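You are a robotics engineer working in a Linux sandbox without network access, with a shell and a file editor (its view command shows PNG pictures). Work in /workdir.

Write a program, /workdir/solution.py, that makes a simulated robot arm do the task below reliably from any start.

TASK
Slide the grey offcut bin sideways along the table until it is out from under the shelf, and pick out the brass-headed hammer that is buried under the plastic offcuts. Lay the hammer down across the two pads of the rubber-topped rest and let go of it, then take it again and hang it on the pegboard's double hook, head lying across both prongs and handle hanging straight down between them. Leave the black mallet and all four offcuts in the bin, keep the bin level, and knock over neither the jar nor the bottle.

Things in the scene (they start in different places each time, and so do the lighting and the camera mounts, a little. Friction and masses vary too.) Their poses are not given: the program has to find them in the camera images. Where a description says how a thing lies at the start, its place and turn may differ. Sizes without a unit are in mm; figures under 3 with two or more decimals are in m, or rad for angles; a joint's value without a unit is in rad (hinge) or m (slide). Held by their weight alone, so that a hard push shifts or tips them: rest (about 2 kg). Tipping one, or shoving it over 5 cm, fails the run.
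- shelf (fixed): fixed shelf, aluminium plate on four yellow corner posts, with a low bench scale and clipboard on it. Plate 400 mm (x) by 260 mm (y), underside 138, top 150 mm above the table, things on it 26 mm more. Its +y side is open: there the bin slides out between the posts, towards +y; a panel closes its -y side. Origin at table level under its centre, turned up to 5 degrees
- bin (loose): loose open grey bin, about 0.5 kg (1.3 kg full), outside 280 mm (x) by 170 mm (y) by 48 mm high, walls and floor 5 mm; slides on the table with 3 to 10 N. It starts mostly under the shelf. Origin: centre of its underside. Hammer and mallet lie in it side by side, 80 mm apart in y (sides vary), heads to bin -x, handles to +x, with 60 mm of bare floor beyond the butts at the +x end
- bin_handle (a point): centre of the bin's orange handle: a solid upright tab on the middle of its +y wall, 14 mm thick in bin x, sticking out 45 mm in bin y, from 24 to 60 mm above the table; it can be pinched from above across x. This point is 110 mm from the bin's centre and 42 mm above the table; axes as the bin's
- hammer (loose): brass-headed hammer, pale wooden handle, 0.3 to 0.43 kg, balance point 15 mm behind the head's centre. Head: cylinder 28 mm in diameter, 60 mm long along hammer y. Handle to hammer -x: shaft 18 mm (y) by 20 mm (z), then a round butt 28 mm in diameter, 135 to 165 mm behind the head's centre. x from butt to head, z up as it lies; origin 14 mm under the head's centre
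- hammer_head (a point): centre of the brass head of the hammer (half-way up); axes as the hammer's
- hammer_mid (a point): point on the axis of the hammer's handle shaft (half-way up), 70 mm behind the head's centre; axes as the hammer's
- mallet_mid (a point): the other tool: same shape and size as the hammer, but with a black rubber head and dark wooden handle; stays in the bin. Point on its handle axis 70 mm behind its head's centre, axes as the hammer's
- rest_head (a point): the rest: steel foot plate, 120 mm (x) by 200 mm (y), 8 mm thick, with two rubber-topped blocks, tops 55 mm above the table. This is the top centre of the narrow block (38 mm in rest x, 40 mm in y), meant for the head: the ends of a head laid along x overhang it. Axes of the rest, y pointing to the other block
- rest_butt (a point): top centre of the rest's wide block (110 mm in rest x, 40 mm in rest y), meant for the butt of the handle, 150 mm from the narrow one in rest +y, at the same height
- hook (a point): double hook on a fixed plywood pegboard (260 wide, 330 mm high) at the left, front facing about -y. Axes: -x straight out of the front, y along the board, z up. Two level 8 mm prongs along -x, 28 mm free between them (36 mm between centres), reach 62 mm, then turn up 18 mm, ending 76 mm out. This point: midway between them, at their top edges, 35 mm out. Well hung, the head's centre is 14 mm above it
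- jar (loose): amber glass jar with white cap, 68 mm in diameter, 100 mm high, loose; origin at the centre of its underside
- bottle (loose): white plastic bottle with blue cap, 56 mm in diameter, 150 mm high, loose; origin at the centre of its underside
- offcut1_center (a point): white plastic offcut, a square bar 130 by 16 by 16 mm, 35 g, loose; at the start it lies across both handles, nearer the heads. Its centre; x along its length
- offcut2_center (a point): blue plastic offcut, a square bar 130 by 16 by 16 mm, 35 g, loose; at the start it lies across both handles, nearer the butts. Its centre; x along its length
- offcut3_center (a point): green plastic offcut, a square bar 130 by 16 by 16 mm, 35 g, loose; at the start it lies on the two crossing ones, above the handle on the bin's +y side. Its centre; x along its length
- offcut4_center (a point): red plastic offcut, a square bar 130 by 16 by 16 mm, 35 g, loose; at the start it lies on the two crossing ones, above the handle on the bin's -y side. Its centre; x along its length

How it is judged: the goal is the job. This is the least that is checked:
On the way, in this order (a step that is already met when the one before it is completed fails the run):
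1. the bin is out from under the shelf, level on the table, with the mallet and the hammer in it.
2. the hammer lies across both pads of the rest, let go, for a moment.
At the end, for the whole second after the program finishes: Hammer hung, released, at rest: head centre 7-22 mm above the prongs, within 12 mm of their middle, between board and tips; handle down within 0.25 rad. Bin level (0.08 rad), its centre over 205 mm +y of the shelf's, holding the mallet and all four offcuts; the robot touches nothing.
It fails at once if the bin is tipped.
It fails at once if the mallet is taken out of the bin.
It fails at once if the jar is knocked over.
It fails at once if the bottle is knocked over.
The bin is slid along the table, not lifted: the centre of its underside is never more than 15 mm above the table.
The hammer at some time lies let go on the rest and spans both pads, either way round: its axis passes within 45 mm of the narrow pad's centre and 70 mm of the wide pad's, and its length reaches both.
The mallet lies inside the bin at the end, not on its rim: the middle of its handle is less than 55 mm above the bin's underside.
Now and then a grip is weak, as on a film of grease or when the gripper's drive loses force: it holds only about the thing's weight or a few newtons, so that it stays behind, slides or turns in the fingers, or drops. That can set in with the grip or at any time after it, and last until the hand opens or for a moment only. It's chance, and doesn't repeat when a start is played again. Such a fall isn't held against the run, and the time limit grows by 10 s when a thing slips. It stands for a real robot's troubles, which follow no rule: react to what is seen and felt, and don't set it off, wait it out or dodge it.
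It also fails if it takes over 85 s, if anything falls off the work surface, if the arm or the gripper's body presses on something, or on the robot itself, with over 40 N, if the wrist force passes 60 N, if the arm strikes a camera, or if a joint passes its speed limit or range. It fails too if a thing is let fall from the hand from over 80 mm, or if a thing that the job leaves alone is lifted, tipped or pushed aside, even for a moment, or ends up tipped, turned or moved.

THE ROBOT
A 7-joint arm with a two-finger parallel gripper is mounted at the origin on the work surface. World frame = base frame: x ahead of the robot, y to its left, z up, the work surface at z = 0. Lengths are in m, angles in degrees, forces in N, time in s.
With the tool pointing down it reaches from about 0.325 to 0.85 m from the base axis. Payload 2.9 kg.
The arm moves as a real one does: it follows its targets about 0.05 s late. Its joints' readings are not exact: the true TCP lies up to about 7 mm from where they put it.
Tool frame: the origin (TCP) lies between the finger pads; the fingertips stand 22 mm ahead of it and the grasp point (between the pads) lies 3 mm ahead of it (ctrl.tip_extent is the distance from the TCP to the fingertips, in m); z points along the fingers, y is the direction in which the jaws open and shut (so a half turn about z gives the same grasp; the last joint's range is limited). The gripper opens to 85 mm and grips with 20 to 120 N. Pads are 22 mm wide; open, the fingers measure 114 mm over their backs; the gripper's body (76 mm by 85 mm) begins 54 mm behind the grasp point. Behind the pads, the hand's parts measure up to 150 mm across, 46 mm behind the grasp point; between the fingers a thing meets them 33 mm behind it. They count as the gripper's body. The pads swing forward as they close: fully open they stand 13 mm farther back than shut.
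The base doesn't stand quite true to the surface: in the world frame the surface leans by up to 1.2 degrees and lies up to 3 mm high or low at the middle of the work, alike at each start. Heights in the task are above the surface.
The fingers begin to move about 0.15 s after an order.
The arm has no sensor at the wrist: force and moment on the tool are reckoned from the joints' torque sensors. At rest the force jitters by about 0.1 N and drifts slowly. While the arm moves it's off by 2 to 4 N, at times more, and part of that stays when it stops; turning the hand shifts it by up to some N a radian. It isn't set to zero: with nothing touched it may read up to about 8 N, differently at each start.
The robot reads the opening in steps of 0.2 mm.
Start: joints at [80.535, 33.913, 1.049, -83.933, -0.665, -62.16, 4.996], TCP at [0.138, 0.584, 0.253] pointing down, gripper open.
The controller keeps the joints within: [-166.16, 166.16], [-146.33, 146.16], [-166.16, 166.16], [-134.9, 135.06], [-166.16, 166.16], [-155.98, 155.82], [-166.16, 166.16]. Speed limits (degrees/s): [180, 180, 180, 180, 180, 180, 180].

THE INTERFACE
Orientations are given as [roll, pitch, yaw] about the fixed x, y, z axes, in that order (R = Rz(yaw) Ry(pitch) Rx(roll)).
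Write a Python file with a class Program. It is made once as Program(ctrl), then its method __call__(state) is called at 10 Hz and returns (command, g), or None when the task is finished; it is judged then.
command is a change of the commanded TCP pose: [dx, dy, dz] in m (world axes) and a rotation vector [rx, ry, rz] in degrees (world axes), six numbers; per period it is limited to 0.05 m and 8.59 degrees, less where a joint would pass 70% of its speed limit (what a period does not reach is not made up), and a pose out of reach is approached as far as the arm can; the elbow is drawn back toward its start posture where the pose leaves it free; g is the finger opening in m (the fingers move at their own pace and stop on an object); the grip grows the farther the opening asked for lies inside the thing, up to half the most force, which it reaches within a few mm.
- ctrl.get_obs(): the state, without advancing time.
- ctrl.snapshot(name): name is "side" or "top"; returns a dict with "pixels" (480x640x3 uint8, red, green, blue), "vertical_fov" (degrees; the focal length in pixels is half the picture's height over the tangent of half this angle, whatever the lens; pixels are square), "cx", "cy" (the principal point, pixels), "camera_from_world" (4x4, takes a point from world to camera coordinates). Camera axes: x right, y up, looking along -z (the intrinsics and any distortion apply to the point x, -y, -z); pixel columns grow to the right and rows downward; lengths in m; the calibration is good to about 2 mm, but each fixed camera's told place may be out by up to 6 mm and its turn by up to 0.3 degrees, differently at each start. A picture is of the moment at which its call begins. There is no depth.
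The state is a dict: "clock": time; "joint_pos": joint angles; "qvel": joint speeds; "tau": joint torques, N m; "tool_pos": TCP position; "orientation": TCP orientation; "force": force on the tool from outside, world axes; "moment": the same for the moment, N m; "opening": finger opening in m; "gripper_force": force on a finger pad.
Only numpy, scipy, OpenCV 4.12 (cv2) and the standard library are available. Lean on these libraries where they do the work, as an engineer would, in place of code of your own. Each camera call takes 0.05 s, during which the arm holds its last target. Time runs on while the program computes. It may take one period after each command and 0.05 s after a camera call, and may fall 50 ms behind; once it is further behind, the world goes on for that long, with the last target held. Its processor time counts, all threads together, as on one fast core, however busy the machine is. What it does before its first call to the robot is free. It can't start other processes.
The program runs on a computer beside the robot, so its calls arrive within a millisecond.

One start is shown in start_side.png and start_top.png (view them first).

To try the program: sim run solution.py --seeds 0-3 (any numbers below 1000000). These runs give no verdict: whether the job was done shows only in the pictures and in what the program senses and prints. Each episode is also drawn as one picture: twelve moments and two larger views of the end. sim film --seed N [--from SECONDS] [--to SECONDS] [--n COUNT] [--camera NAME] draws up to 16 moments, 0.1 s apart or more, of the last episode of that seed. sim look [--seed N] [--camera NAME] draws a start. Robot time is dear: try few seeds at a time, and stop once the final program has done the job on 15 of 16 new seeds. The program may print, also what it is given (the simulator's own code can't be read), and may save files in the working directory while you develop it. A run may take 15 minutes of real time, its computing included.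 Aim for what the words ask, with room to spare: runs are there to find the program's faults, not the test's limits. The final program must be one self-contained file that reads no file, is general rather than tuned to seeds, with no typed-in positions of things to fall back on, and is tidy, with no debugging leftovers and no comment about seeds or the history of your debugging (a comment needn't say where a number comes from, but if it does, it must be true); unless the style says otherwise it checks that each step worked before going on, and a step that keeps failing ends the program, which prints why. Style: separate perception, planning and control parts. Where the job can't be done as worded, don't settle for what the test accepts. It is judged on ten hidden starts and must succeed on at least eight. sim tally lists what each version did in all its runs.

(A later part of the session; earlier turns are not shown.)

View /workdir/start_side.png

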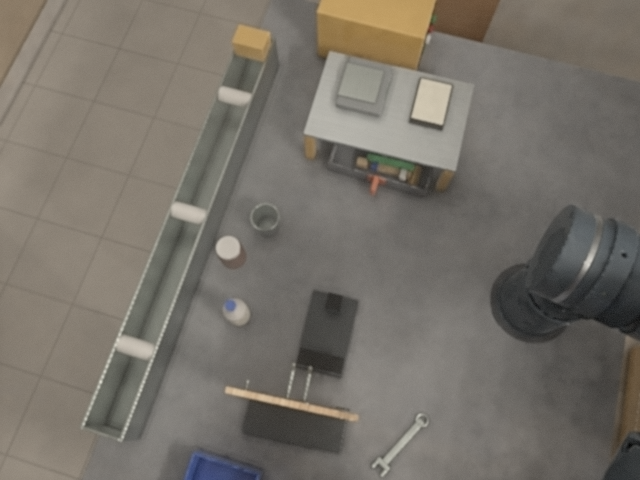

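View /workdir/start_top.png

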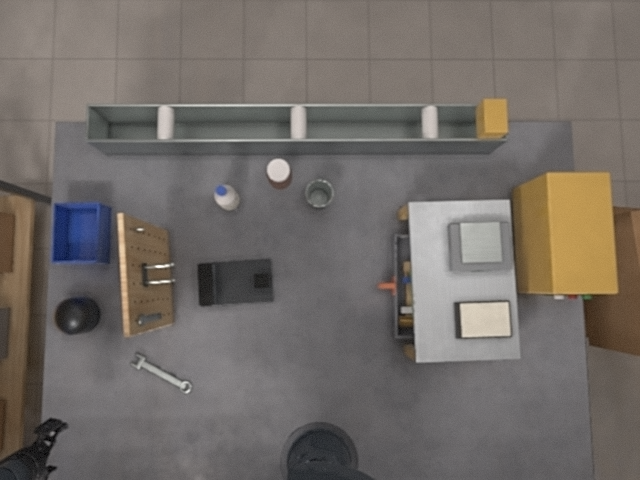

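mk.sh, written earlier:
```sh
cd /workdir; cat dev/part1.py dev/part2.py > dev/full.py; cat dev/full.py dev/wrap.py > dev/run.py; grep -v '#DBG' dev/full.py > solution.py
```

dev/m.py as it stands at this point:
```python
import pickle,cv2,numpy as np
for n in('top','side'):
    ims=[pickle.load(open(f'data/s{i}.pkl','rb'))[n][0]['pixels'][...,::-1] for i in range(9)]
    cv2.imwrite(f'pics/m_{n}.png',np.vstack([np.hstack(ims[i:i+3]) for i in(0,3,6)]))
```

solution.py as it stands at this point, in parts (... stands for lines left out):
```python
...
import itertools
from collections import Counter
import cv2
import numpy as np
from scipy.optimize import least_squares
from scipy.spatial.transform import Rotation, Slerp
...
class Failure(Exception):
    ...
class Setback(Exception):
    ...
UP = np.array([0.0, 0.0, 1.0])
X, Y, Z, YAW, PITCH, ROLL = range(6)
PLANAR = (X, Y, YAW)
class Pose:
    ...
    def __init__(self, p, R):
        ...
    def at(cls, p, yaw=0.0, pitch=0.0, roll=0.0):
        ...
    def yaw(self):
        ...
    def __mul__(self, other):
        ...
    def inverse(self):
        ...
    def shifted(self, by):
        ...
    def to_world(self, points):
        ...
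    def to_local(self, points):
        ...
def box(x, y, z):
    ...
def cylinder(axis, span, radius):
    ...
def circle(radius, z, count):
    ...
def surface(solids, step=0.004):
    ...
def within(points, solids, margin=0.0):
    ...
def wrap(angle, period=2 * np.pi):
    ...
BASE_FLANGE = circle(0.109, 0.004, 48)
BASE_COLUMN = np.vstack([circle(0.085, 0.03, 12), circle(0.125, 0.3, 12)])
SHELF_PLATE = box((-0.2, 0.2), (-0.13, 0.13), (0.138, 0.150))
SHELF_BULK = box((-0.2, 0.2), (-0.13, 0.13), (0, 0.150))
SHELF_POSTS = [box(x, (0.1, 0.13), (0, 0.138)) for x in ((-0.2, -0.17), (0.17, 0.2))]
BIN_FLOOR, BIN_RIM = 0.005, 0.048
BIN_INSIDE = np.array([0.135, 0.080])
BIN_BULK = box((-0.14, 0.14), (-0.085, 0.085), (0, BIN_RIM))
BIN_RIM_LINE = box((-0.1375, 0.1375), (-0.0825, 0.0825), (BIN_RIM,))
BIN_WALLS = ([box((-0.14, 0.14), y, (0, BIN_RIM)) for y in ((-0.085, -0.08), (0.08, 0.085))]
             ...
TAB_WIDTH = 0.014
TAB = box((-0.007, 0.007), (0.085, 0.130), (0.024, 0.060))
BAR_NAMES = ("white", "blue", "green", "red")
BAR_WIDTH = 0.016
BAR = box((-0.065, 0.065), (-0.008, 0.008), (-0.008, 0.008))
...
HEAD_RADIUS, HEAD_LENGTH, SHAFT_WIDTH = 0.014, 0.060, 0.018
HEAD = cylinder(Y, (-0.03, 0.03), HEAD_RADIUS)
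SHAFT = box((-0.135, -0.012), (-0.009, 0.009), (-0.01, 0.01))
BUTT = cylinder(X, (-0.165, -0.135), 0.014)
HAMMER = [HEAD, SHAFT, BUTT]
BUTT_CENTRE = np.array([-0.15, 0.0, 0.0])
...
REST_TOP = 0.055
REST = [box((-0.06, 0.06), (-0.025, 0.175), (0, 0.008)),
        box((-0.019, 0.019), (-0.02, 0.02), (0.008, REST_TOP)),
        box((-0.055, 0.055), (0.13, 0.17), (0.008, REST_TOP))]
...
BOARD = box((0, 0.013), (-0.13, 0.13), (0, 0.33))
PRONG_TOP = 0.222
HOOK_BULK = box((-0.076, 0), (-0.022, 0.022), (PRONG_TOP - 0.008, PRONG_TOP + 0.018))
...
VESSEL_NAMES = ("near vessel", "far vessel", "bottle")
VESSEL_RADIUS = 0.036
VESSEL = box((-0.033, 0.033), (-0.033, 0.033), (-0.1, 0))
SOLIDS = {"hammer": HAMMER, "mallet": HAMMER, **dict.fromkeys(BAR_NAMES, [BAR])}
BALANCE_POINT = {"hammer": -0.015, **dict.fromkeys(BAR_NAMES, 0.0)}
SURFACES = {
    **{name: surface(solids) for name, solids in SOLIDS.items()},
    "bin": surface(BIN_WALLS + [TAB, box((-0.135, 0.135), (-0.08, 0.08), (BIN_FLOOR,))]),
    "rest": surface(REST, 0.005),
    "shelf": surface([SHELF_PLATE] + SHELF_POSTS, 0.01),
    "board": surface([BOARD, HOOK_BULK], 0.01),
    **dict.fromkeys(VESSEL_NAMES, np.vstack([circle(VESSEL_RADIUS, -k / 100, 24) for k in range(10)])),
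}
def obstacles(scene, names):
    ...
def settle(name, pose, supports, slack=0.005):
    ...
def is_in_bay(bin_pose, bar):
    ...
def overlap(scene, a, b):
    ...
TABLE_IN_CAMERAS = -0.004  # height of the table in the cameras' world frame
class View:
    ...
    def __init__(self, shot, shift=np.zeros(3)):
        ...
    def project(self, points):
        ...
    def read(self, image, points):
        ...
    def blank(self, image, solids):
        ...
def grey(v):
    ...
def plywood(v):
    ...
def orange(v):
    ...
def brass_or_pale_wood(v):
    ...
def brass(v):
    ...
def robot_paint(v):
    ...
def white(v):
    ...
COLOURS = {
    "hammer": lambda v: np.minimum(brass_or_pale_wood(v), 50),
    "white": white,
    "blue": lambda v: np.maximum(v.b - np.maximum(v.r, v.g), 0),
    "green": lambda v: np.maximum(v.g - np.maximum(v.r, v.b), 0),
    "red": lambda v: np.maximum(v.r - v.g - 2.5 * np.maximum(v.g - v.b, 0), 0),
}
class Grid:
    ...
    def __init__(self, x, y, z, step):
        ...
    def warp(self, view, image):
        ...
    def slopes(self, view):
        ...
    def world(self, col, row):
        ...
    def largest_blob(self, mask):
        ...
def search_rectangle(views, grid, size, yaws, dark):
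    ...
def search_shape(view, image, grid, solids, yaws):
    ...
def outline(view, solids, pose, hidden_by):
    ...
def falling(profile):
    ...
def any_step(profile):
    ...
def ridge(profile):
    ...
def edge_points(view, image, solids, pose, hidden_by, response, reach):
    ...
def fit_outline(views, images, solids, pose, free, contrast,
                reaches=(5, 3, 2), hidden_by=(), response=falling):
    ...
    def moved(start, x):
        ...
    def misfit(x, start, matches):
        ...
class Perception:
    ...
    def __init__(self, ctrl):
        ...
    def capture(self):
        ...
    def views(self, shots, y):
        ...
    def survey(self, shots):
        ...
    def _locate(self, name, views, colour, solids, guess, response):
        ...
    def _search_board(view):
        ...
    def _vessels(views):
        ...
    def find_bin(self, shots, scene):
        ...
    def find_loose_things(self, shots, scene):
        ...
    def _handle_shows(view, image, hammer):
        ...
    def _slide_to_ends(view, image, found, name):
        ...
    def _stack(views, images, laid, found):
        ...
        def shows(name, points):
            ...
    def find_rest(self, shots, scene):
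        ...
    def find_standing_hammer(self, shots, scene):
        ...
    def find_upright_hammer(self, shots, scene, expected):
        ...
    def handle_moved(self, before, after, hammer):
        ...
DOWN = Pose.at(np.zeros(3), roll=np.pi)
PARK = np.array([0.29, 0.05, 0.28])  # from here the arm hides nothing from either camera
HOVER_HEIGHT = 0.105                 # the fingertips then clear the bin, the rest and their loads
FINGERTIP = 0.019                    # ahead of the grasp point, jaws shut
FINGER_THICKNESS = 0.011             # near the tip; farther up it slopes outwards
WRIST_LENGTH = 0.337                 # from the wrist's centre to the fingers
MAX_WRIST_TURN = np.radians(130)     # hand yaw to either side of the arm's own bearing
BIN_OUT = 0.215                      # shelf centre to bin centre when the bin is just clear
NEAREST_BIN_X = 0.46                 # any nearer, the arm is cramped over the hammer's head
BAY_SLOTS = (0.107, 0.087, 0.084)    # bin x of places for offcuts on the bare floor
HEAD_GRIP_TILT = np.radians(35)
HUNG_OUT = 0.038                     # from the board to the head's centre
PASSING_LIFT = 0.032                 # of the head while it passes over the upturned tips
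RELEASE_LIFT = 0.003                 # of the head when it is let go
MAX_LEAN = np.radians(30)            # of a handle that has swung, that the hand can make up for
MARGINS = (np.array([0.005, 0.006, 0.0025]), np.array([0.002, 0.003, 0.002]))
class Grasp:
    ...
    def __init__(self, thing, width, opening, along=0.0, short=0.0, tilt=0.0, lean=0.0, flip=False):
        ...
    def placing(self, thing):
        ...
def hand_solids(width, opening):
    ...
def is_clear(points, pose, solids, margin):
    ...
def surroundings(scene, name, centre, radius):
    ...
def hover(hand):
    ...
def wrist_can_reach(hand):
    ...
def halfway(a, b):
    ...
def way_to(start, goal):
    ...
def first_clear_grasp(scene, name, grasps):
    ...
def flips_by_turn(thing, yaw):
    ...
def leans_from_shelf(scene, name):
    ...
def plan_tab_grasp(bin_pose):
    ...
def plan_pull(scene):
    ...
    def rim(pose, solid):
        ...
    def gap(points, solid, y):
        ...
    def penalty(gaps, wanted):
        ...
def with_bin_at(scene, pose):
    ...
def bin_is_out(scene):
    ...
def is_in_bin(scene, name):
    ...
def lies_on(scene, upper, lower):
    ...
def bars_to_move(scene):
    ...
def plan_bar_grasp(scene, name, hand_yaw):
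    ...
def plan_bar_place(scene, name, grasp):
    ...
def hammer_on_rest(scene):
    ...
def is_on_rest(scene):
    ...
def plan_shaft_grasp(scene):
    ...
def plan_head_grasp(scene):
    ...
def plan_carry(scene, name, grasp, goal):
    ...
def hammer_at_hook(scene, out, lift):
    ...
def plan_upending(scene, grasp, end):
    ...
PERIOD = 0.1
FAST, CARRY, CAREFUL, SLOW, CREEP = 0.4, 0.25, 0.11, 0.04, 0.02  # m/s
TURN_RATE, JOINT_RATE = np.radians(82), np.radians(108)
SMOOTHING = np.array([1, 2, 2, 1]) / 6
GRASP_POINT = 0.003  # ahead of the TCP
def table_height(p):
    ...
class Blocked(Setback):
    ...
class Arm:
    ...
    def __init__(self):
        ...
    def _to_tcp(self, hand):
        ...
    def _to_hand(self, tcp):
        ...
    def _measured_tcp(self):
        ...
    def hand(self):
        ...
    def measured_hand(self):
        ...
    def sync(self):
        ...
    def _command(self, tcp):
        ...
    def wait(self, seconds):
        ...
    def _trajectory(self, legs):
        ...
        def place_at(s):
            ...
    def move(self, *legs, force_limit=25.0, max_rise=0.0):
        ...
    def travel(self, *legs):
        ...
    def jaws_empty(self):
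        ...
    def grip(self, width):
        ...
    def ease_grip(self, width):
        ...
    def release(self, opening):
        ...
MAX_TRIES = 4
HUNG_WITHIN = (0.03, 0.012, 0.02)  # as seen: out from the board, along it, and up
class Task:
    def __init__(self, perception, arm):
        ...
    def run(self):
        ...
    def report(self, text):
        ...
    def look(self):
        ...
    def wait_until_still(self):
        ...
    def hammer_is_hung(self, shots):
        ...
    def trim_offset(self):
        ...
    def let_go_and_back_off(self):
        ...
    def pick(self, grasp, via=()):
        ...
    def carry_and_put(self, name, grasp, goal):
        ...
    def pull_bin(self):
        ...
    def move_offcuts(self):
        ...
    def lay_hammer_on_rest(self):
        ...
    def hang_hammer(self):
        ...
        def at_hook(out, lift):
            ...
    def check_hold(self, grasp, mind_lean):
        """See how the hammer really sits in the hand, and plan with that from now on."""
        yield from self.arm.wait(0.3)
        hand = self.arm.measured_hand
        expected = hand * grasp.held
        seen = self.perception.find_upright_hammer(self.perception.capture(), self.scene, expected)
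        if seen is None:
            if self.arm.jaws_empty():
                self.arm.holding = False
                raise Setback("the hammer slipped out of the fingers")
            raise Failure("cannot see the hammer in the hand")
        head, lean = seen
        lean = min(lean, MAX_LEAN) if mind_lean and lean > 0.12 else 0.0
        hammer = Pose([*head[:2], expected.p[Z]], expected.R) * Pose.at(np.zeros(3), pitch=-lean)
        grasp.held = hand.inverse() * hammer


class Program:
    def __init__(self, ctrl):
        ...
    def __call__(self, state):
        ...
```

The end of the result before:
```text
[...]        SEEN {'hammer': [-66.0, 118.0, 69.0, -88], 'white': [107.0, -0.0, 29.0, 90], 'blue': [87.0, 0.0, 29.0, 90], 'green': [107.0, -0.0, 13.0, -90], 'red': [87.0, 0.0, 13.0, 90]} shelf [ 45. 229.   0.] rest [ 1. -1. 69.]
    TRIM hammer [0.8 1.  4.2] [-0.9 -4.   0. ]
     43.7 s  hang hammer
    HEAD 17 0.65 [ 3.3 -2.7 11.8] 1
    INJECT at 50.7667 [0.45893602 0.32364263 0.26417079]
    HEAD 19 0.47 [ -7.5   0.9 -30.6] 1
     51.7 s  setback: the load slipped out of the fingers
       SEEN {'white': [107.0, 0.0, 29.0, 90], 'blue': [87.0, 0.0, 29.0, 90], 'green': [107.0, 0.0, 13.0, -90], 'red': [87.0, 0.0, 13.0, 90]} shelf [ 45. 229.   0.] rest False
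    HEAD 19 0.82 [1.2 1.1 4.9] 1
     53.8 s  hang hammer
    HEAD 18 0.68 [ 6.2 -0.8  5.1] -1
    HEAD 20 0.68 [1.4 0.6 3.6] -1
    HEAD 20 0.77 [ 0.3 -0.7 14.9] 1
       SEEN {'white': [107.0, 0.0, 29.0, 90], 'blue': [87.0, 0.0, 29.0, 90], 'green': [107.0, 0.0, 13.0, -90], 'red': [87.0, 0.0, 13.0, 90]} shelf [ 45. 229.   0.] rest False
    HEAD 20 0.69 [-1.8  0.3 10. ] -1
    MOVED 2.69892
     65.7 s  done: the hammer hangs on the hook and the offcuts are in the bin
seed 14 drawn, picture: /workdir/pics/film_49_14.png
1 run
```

```bash
cd /workdir; cat > dev/hg.py <<'E'
import pickle,sys
sys.path.insert(0,'.')
from solution import *
for i in range(16):
    d=pickle.load(open(f'data/s{i}.pkl','rb'))
    shots=d if isinstance(d,list) else [d['top'],d['side']]
    per=Perception(None); sc=per.survey(shots)
    sc['hammer']=hammer_on_rest(sc); g=plan_head_grasp(sc)
    w=g.hand.to_world([0,0,-WRIST_LENGTH]); print(i,sc['rest'].p.round(2),round(np.degrees(g.hand.yaw-np.arctan2(w[1],w[0]))))
E
python3 dev/hg.py; python3 -m pyflakes solution.py; awk 'length>110{print FILENAME": "FNR": "length}' solution.py
python3 - <<'E'
import ast,re,collections
s=open('/workdir/solution.py').read(); t=ast.parse(s)
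names=collections.Counter(re.findall(r'[A-Za-z_]\w*',s))
for n in ast.walk(t):
    if isinstance(n,(ast.FunctionDef,ast.ClassDef)) and names[n.name]<2: print('unused',n.name)
    if isinstance(n,ast.Name) and isinstance(n.ctx,ast.Store) and names[n.id]<2: print('unused',n.id)
E
grep -n -i -e seed -e dbg -e 'print(' solution.py
```

View /workdir/pics/film_49_14.png

```text
solution.py: 572: 111
solution.py: 1080: 113
solution.py: 1130: 111
solution.py: 1230: 112
unused Program
unused __mul__
unused __call__
1189:        print(f"{self.arm.state['clock']:5.1f} s  {text}")
1361:            print(f"stopped: {reason}")
Traceback (most recent call last):
  File "/workdir/dev/hg.py", line 7, in <module>
    per=Perception(None); sc=per.survey(shots)
                             ~~~~~~~~~~^^^^^^^
  File "/workdir/solution.py", line 464, in survey
    (6, 4, 2), [BASE_COLUMN]) for v in map(View, shots)]
                                       ~~~^^^^^^^^^^^^^
  File "/workdir/solution.py", line 215, in __init__
    f = shot["pixels"].shape[0] / 2 / np.tan(np.radians(shot["vertical_fov"]) / 2)
        ~~~~^^^^^^^^^^
TypeError: list indices must be integers or slices, not str
```

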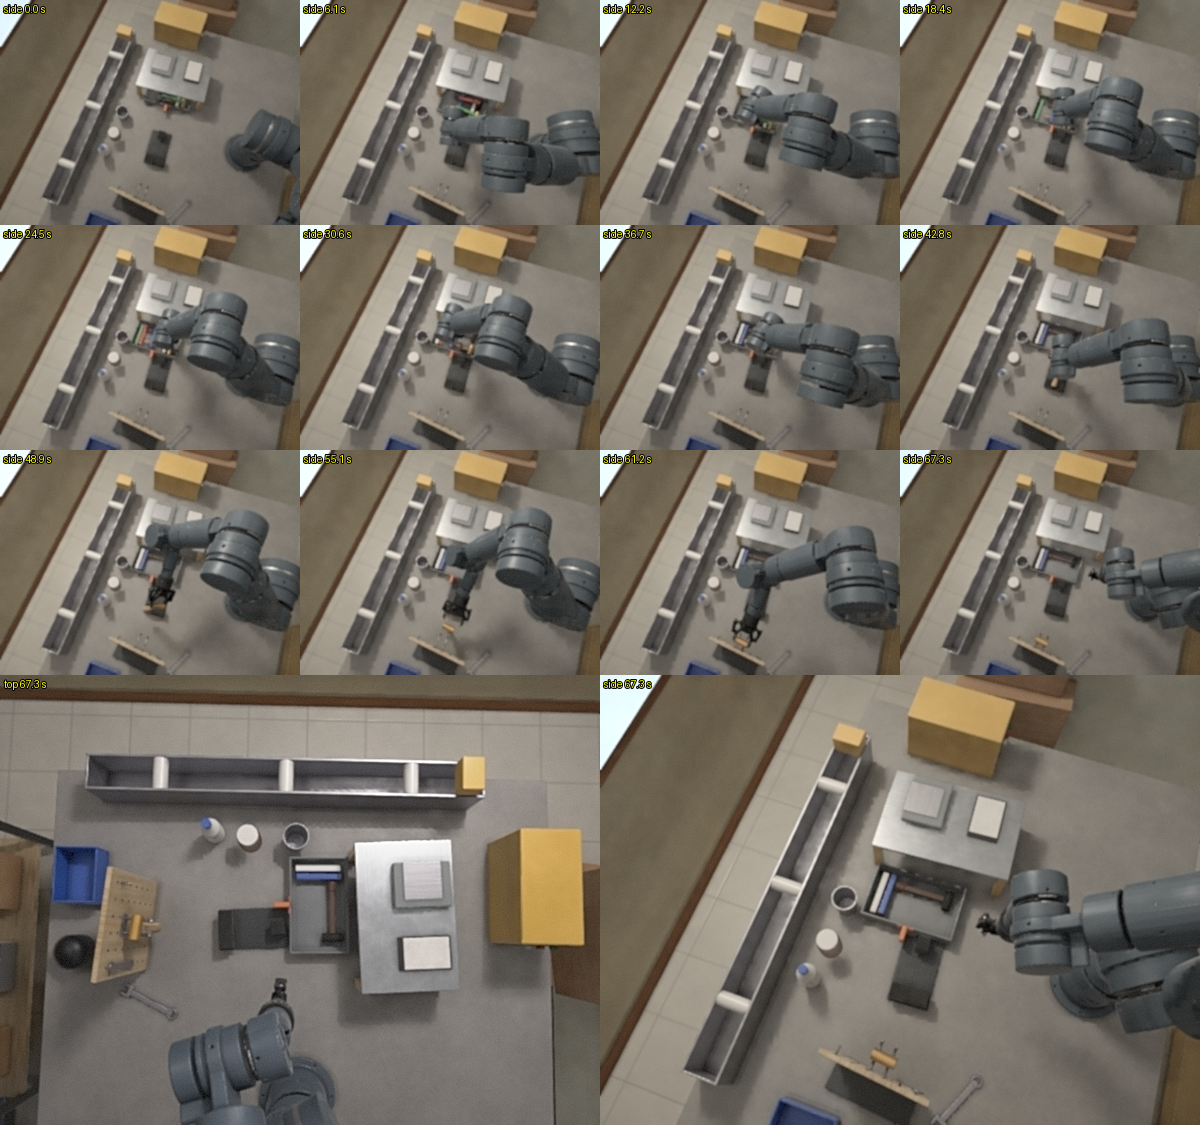

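```bash
cd /workdir; python3 -c "
import pickle;d=pickle.load(open('data/s0.pkl','rb'));print(type(d),[ (k,type(v)) for k,v in d.items()] if isinstance(d,dict) else [type(x) for x in d])"; for n in 572 1080 1130 1230; do sed -n ${n}p solution.py; done
```

```text
<class 'dict'> [('top', <class 'list'>), ('side', <class 'list'>), ('st', <class 'dict'>)]
            elif strength > 3 and (grid is around_bin or self._handle_shows(views[0], images[name][0], guess)):
        ticks = np.pad(np.linspace(0, times[-1], int(np.ceil(times[-1] / PERIOD)) + 1), (lead - 1, lead), "edge")
            raise Setback(f"the jaws shut to {1000 * self.state['opening']:.1f} mm, not {1000 * width:.0f} mm")
        return seen is not None and (np.abs((seen[0] - expected.p) @ self.scene["board"].R) < HUNG_WITHIN).all()
```

```bash
cd /workdir; python3 - <<'E'
p='dev/part1.py'; s=open(p).read()
a="""            elif strength > 3 and (grid is around_bin or self._handle_shows(views[0], images[name][0], guess)):
"""
assert a in s
s=s.replace(a,"""            elif strength > 3 and (grid is around_bin
                                   or self._handle_shows(views[0], images[name][0], guess)):
""")
open(p,'w').write(s)
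p='dev/part2.py'; s=open(p).read()
for a,b in [("""        ticks = np.pad(np.linspace(0, times[-1], int(np.ceil(times[-1] / PERIOD)) + 1), (lead - 1, lead), "edge")
""","""        periods = int(np.ceil(times[-1] / PERIOD))
        ticks = np.pad(np.linspace(0, times[-1], periods + 1), (lead - 1, lead), "edge")
"""),("""            raise Setback(f"the jaws shut to {1000 * self.state['opening']:.1f} mm, not {1000 * width:.0f} mm")
""","""            raise Setback(f"the jaws shut to {self.state['opening']:.3f} m, not {width:.3f} m")
"""),("""        return seen is not None and (np.abs((seen[0] - expected.p) @ self.scene["board"].R) < HUNG_WITHIN).all()
""","""        if seen is None:
            return False
        return (np.abs((seen[0] - expected.p) @ self.scene["board"].R) < HUNG_WITHIN).all()
""")]:
    assert a in s; s=s.replace(a,b)
open(p,'w').write(s)
E
sh dev/mk.sh; sed -i "s/shots=d if.*/shots=[d['top'][0],d['side'][0]]/" dev/hg.py; python3 dev/hg.py; md5sum solution.py; sim run solution.py --seeds 100-103
```

```text
0 [0.55 0.16 0.  ] 87
1 [0.54 0.08 0.  ] 102
2 [0.55 0.17 0.  ] 97
3 [0.49 0.11 0.  ] 100
4 [0.49 0.08 0.  ] 103
5 [0.59 0.14 0.  ] 92
6 [0.56 0.13 0.  ] 103
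7 [0.48 0.14 0.  ] 95
8 [0.46 0.08 0.  ] 103
9 [0.53 0.12 0.  ] 93
10 [0.49 0.13 0.  ] 92
11 [0.5  0.16 0.  ] 87
12 [0.48 0.15 0.  ] 98
13 [0.48 0.13 0.  ] 100
14 [0.48 0.07 0.  ] 108
15 [0.53 0.11 0.  ] 97
2f3e888dd6d3ec7e09714384a0365963  solution.py
seed 100: ran (59.69 s, 0.69 s of it while the program computed)
  peaks (forces smoothed over 0.04 s; joint_speed as a share of its limit): {'wrist_N': 10.39, 'joint_speed': 0.58}
  printed:
      0.9 s  pull bin
      9.6 s  move offcuts
     35.9 s  lay hammer on rest
     44.5 s  hang hammer
     58.3 s  done: the hammer hangs on the hook and the offcuts are in the bin
seed 101: ran (66.03 s, 0.73 s of it while the program computed)
  peaks (forces smoothed over 0.04 s; joint_speed as a share of its limit): {'wrist_N': 15.88, 'joint_speed': 0.59}
  printed:
      0.8 s  pull bin
      9.8 s  move offcuts
     32.2 s  setback: the load slipped out of the fingers
     34.5 s  move offcuts
     42.1 s  lay hammer on rest
     50.9 s  hang hammer
     64.6 s  done: the hammer hangs on the hook and the offcuts are in the bin
seed 102: ran (66.83 s, 1.52 s of it while the program computed)
  peaks (forces smoothed over 0.04 s; joint_speed as a share of its limit): {'wrist_N': 47.36, 'joint_speed': 0.57}
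  printed:
      0.9 s  pull bin
      8.9 s  move offcuts
     34.9 s  lay hammer on rest
     43.2 s  hang hammer
     46.6 s  setback: the load slipped out of the fingers
     48.7 s  lay hammer on rest
     52.4 s  setback: the load slipped out of the fingers
     54.6 s  lay hammer on rest
     57.9 s  setback: the jaws shut to 0.011 m, not 0.018 m
     60.2 s  lay hammer on rest
     63.1 s  setback: the jaws shut to 0.011 m, not 0.018 m
    stopped: 'lay hammer on rest' did not work in 4 tries
seed 103: ran (59.83 s, 0.73 s of it while the program computed)
  peaks (forces smoothed over 0.04 s; joint_speed as a share of its limit): {'wrist_N': 11.08, 'joint_speed': 0.63}
  printed:
      0.9 s  pull bin
      9.9 s  move offcuts
     36.4 s  lay hammer on rest
     44.9 s  hang hammer
     58.4 s  done: the hammer hangs on the hook and the offcuts are in the bin
seed 100 drawn, picture: /workdir/pics/film_53_100.png
seed 101 drawn, picture: /workdir/pics/film_53_101.png
seed 102 drawn, picture: /workdir/pics/film_53_102.png
seed 103 drawn, picture: /workdir/pics/film_53_103.png
4 run
```

```bash
cd /workdir; sim film --seed 102 --from 44.5 --to 48.5 --n 16 --camera top; ls -t pics | head -2
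```

View /workdir/pics/film_53_102.png

```text
picture: /workdir/pics/part_1_102.png
part_1_102.png
film_53_103.png
```

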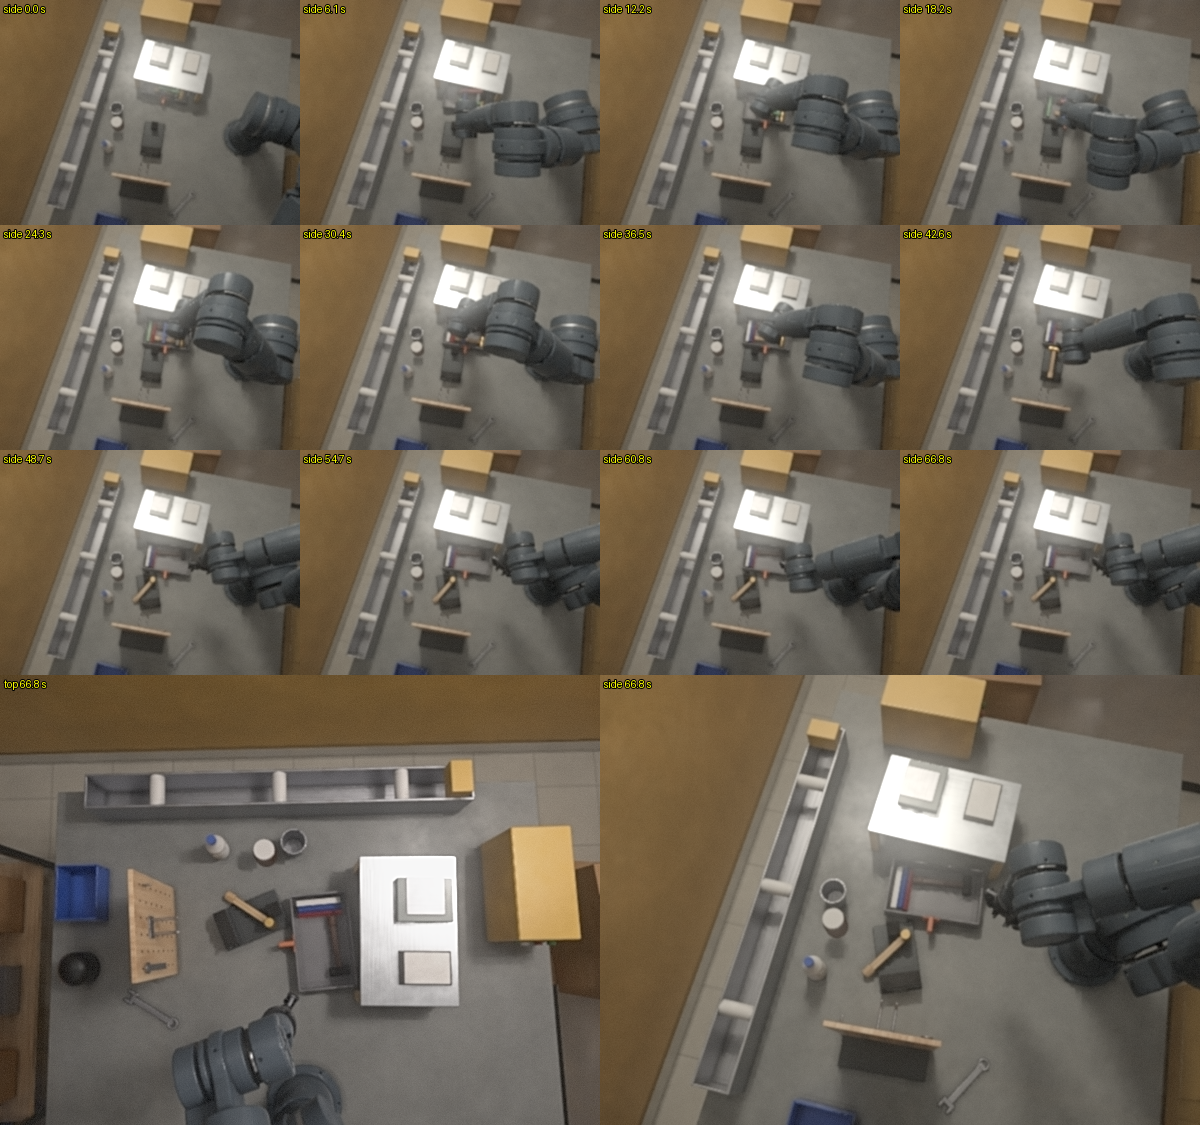

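View /workdir/pics/part_1_102.png

```bash
cd /workdir; sim tally | tail -30; sim film --seed 102 --from 45.3 --to 46.8 --n 16 --camera side
```

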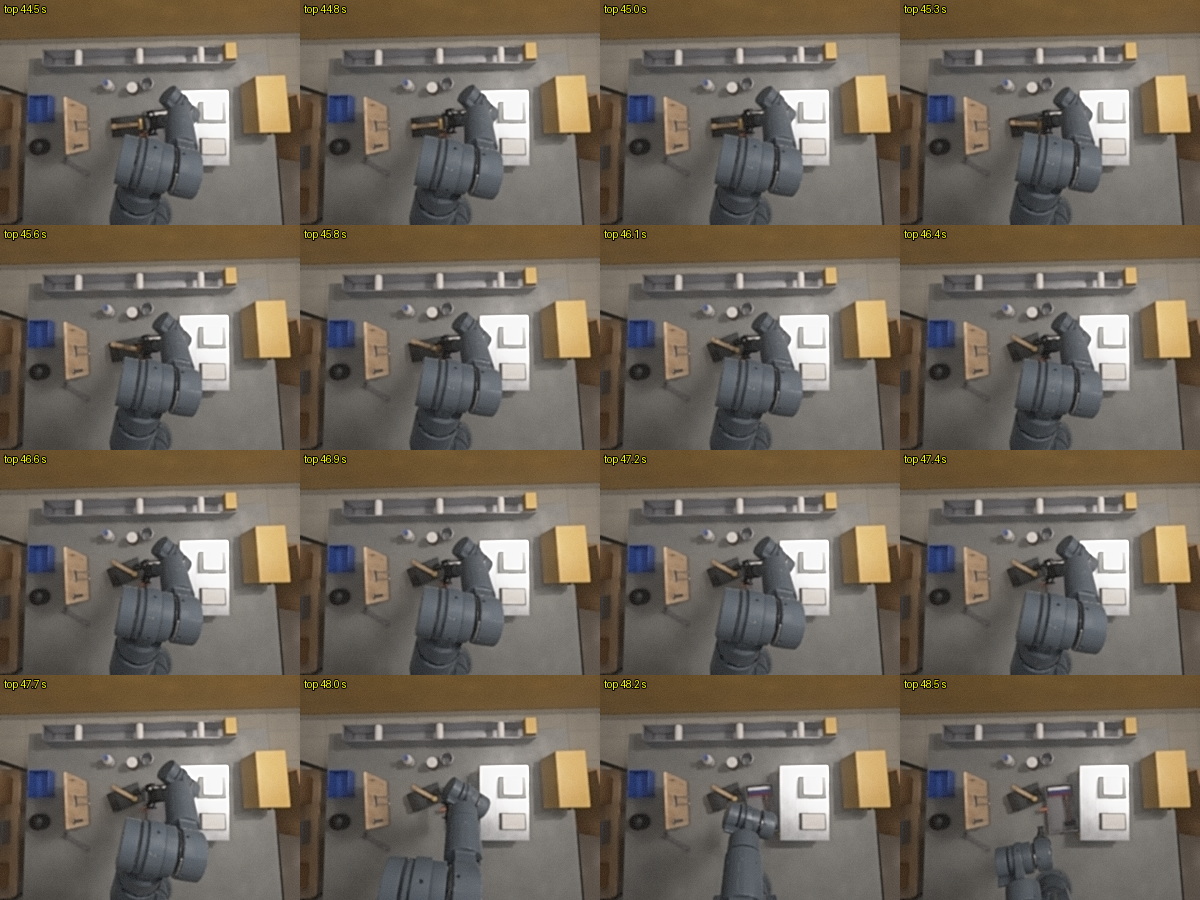

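```text
versions 1-7: 33 runs
version 8, dev/run.py: 6 runs, on seeds 4-9; peak wrist force 28 N, highest fall 6 mm, largest shift of a thing to be left alone 0 mm
version 9, dev/inj_shaft_17.py: 1 runs, on seeds 10; peak wrist force 32 N, highest fall 31 mm, largest shift of a thing to be left alone 0 mm
version 10, dev/inj_head_16.py: 1 runs, on seeds 11; peak wrist force 12 N, highest fall 192 mm, largest shift of a thing to be left alone 0 mm
version 11, dev/inj_bar_10.py: 1 runs, on seeds 12; peak wrist force 25 N, highest fall 25 mm, largest shift of a thing to be left alone 0 mm
version 12, dev/inj_head_30.py: 1 runs, on seeds 13; peak wrist force 21 N, highest fall 88 mm, largest shift of a thing to be left alone 0 mm
version 13, dev/inj_head_42.py: 1 runs, on seeds 14; peak wrist force 33 N, highest fall 89 mm, largest shift of a thing to be left alone 0 mm
version 14, dev/inj_shaft_10.py: 1 runs, on seeds 15; peak wrist force 19 N, highest fall 17 mm, largest shift of a thing to be left alone 0 mm
version 15, dev/inj_head_30.py: 1 runs, on seeds 13; peak wrist force 26 N, highest fall 59 mm, largest shift of a thing to be left alone 0 mm
version 16, dev/inj_head_42.py: 1 runs, on seeds 14; peak wrist force 21 N, highest fall 85 mm, largest shift of a thing to be left alone 0 mm
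version 17, dev/inj_shaft_10.py: 1 runs, on seeds 15; peak wrist force 11 N, highest fall 25 mm, largest shift of a thing to be left alone 0 mm
version 18, dev/inj_head_42.py: 1 runs, on seeds 14; peak wrist force 28 N, highest fall 85 mm, largest shift of a thing to be left alone 0 mm
version 19, solution.py as it stands: 4 runs, on seeds 100-103; peak wrist force 47 N, highest fall 10 mm, largest shift of a thing to be left alone 0 mm
picture: /workdir/pics/part_2_102.png
```

View /workdir/pics/part_2_102.png

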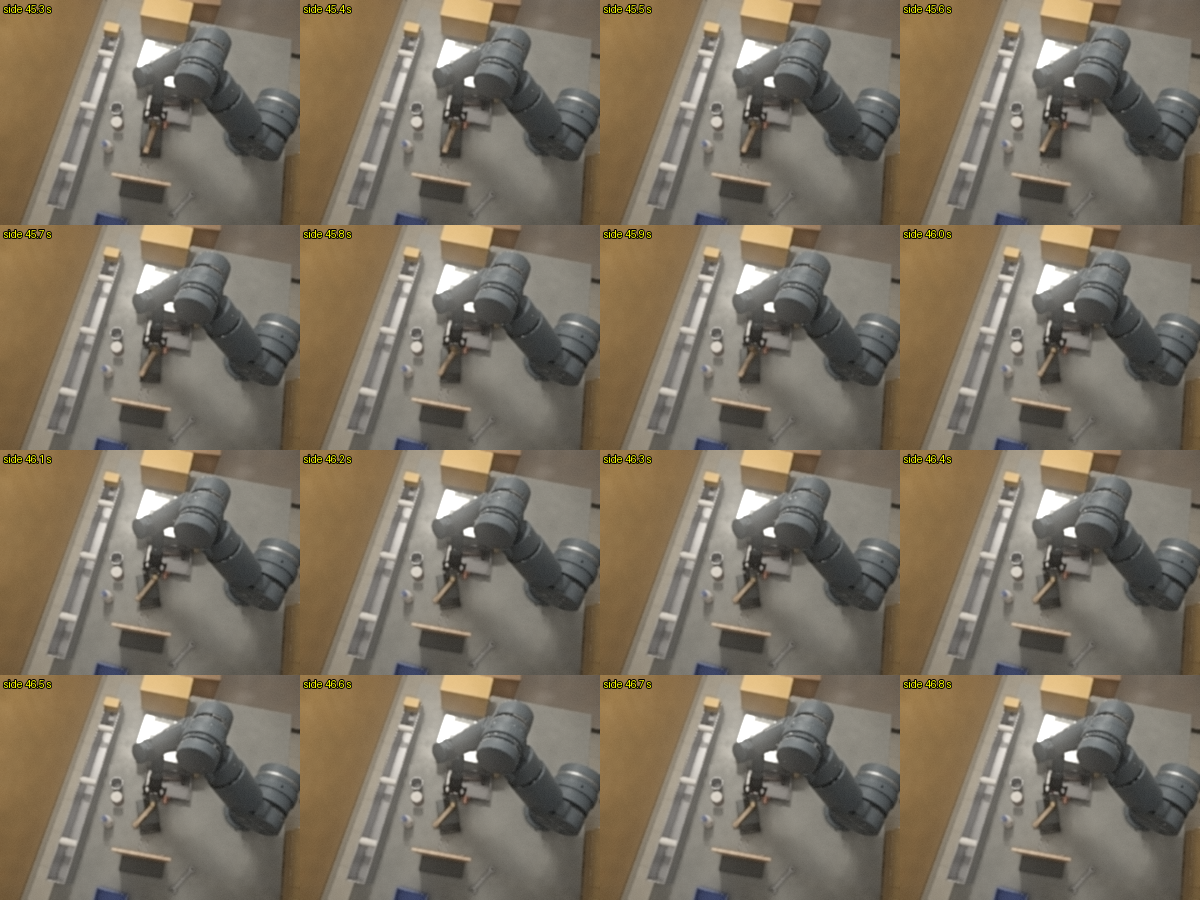

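```bash
cd /workdir; sim film --seed 102 --from 44.8 --to 46.3 --n 4 --camera side;  sim film --seed 102 --from 44.6 --to 46.1 --n 16 --camera top; python3 - <<'E'
import cv2,numpy as np
for f in ('part_3_102','part_4_102'): print(cv2.imread(f'pics/{f}.png').shape)
im=cv2.imread('pics/part_4_102.png')
t=[cv2.resize(im[r*225+95:r*225+155,c*300+95:c*300+175],None,fx=4,fy=4,interpolation=cv2.INTER_CUBIC) for r in range(4) for c in range(4)]
cv2.imwrite('pics/z1.png',np.vstack([np.hstack(t[i*4:i*4+4]) for i in range(4)]))
E
ls data/r_*.pkl | wc -l
```

View /workdir/pics/z1.png

```text
picture: /workdir/pics/part_3_102.png
picture: /workdir/pics/part_4_102.png
(900, 1200, 3)
(900, 1200, 3)
16
```

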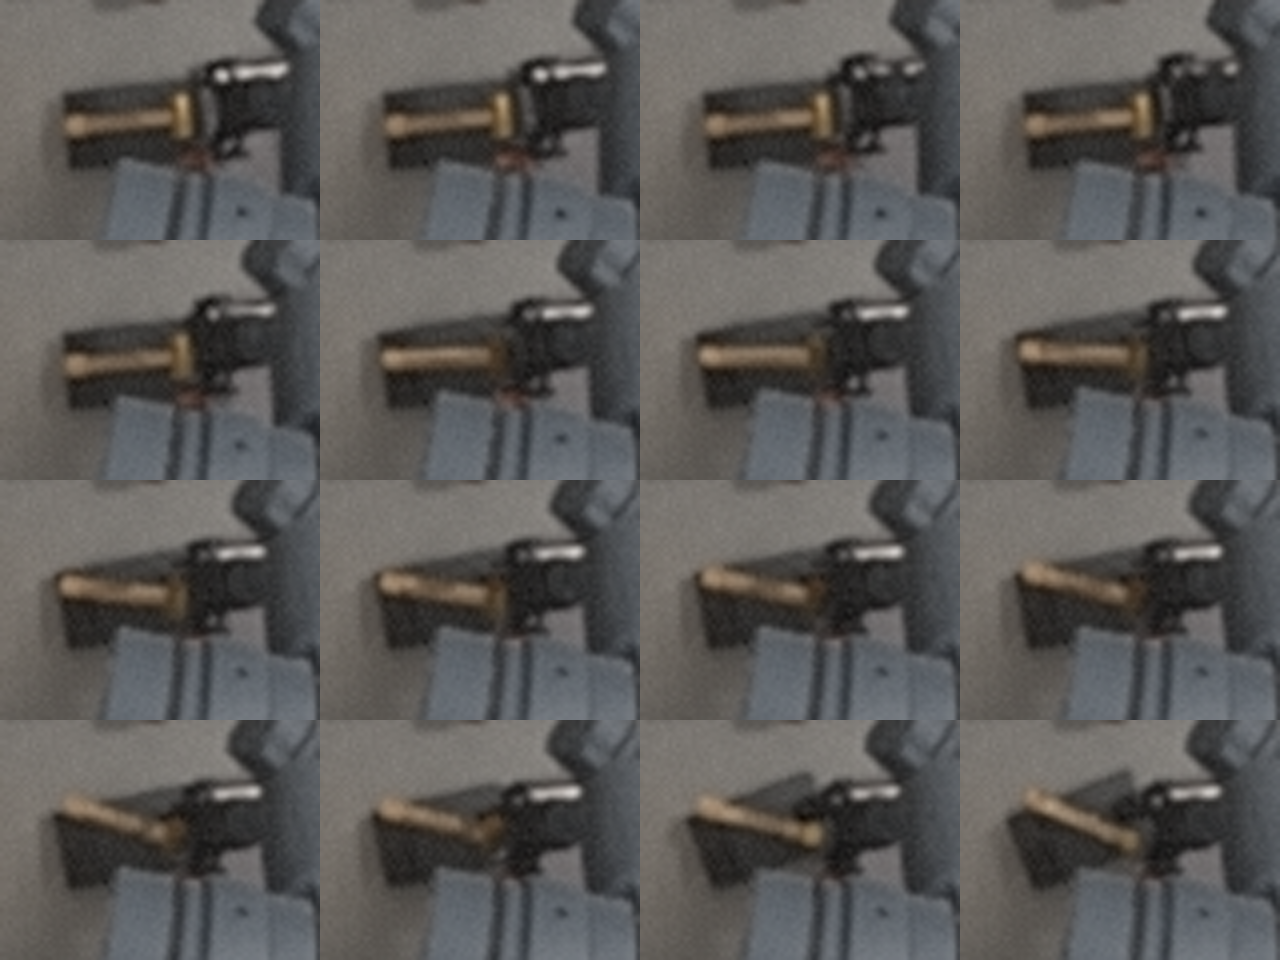

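```bash
cd /workdir; sim run dev/run.py --seeds 102 | cut -c1-290; cat dev/lg.py
```

```text
seed 102: ran (58.63 s, 0.68 s of it while the program computed)
  peaks (forces smoothed over 0.04 s; joint_speed as a share of its limit): {'wrist_N': 21.19, 'joint_speed': 0.57}
  printed:
    ID 1965355
    BASE [-3.   2.4 -0. ] [np.float64(0.78), np.float64(0.85)]
      0.9 s  pull bin
          hammer 10      white 34      blue 15      green 19      red 33
       SEEN {'hammer': [-94.0, 42.0, 19.0, 178], 'white': [-65.0, -2.0, 37.0, 92], 'blue': [17.0, 3.0, 37.0, 92], 'green': [-18.0, 35.0, 53.0, 1], 'red': [-20.0, -40.0, 53.0, 7]} shelf [-28. 227.   0.] rest [-154.  -77.   19.]
    TRIM bin [-0.5 -0.7  4. ] [-1.3 -4.   0. ]
      8.9 s  move offcuts
    BAR green [-18.  35.  69.] [ 0. -0. -1.] 0.042 [107.  -0.  16.]
    BAR red [-21. -35.  68.] [ 0.06 -0.3  -0.95] 0.042 [87.  0. 27.]
    BAR white [-65.  -2.  55.] [ 0.  0. -1.] 0.042 [107.  -0.  32.]
    BAR blue [17.  3. 53.] [ 0.  0. -1.] 0.042 [87.  0. 43.]
          hammer 17      white 65      blue 30      green 0      red 10
       SEEN {'hammer': [-94.0, 39.0, 19.0, 180], 'white': [107.0, -0.0, 29.0, 90], 'blue': [87.0, -0.0, 29.0, 90], 'green': [107.0, -0.0, 13.0, 90], 'red': [87.0, -0.0, 13.0, 90]} shelf [-28. 227.   0.] rest [-153.  -80.   19.]
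     34.9 s  lay hammer on rest
    SHAFT [-36.  -0.  10.] [-0.  0. -1.] 0.042
          hammer 21      white 64      blue 29      green 0      red 11
       SEEN {'hammer': [63.0, 119.0, 69.0, -90], 'white': [107.0, 0.0, 29.0, 90], 'blue': [87.0, -0.0, 29.0, 90], 'green': [107.0, 0.0, 13.0, 90], 'red': [87.0, -0.0, 13.0, 90]} shelf [-28. 227.   0.] rest [ 4. -1. 69.]
    TRIM hammer [-1.8  0.5  4.1] [-1.8 -4.   0. ]
     43.2 s  hang hammer
    HEAD 16 0.69 [2.2 1.5 0.2] 1
    HEAD 15 0.67 [0.3 1.1 1.7] 1
    HEAD 17 0.72 [ 2.1 -2.6  4.7] -1
          hammer 3      white 64      blue 29      green 0      red 11
       SEEN {'white': [107.0, 0.0, 29.0, 90], 'blue': [87.0, 0.0, 29.0, 90], 'green': [107.0, 0.0, 13.0, 90], 'red': [87.0, 0.0, 13.0, 90]} shelf [-28. 227.   0.] rest False
    HEAD 17 0.71 [-0.1 -0.7 -2.7] 1
    MOVED 3.7097206
     57.1 s  done: the hammer hangs on the hook and the offcuts are in the bin
seed 102 drawn, picture: /workdir/pics/film_54_102.png
1 run
import pickle,sys,numpy as np
np.set_printoptions(precision=1,suppress=True,linewidth=200)
d=pickle.load(open('data/r_%s.pkl'%sys.argv[1],'rb'))
for l in d['log']:
    if float(sys.argv[2])<=l['clock']<=float(sys.argv[3]): print('%.1f'%l['clock'],l['tool_pos']*1000,(l['tool_pos']-l['cp'])*1000,l['orientation'],'F',l['force'],'g %.1f %.1f %.0fN'%(l['g']*1000,l['opening']*1000,l['gripper_force']),l['joint_pos'].round() if len(sys.argv)>4 else '')
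```

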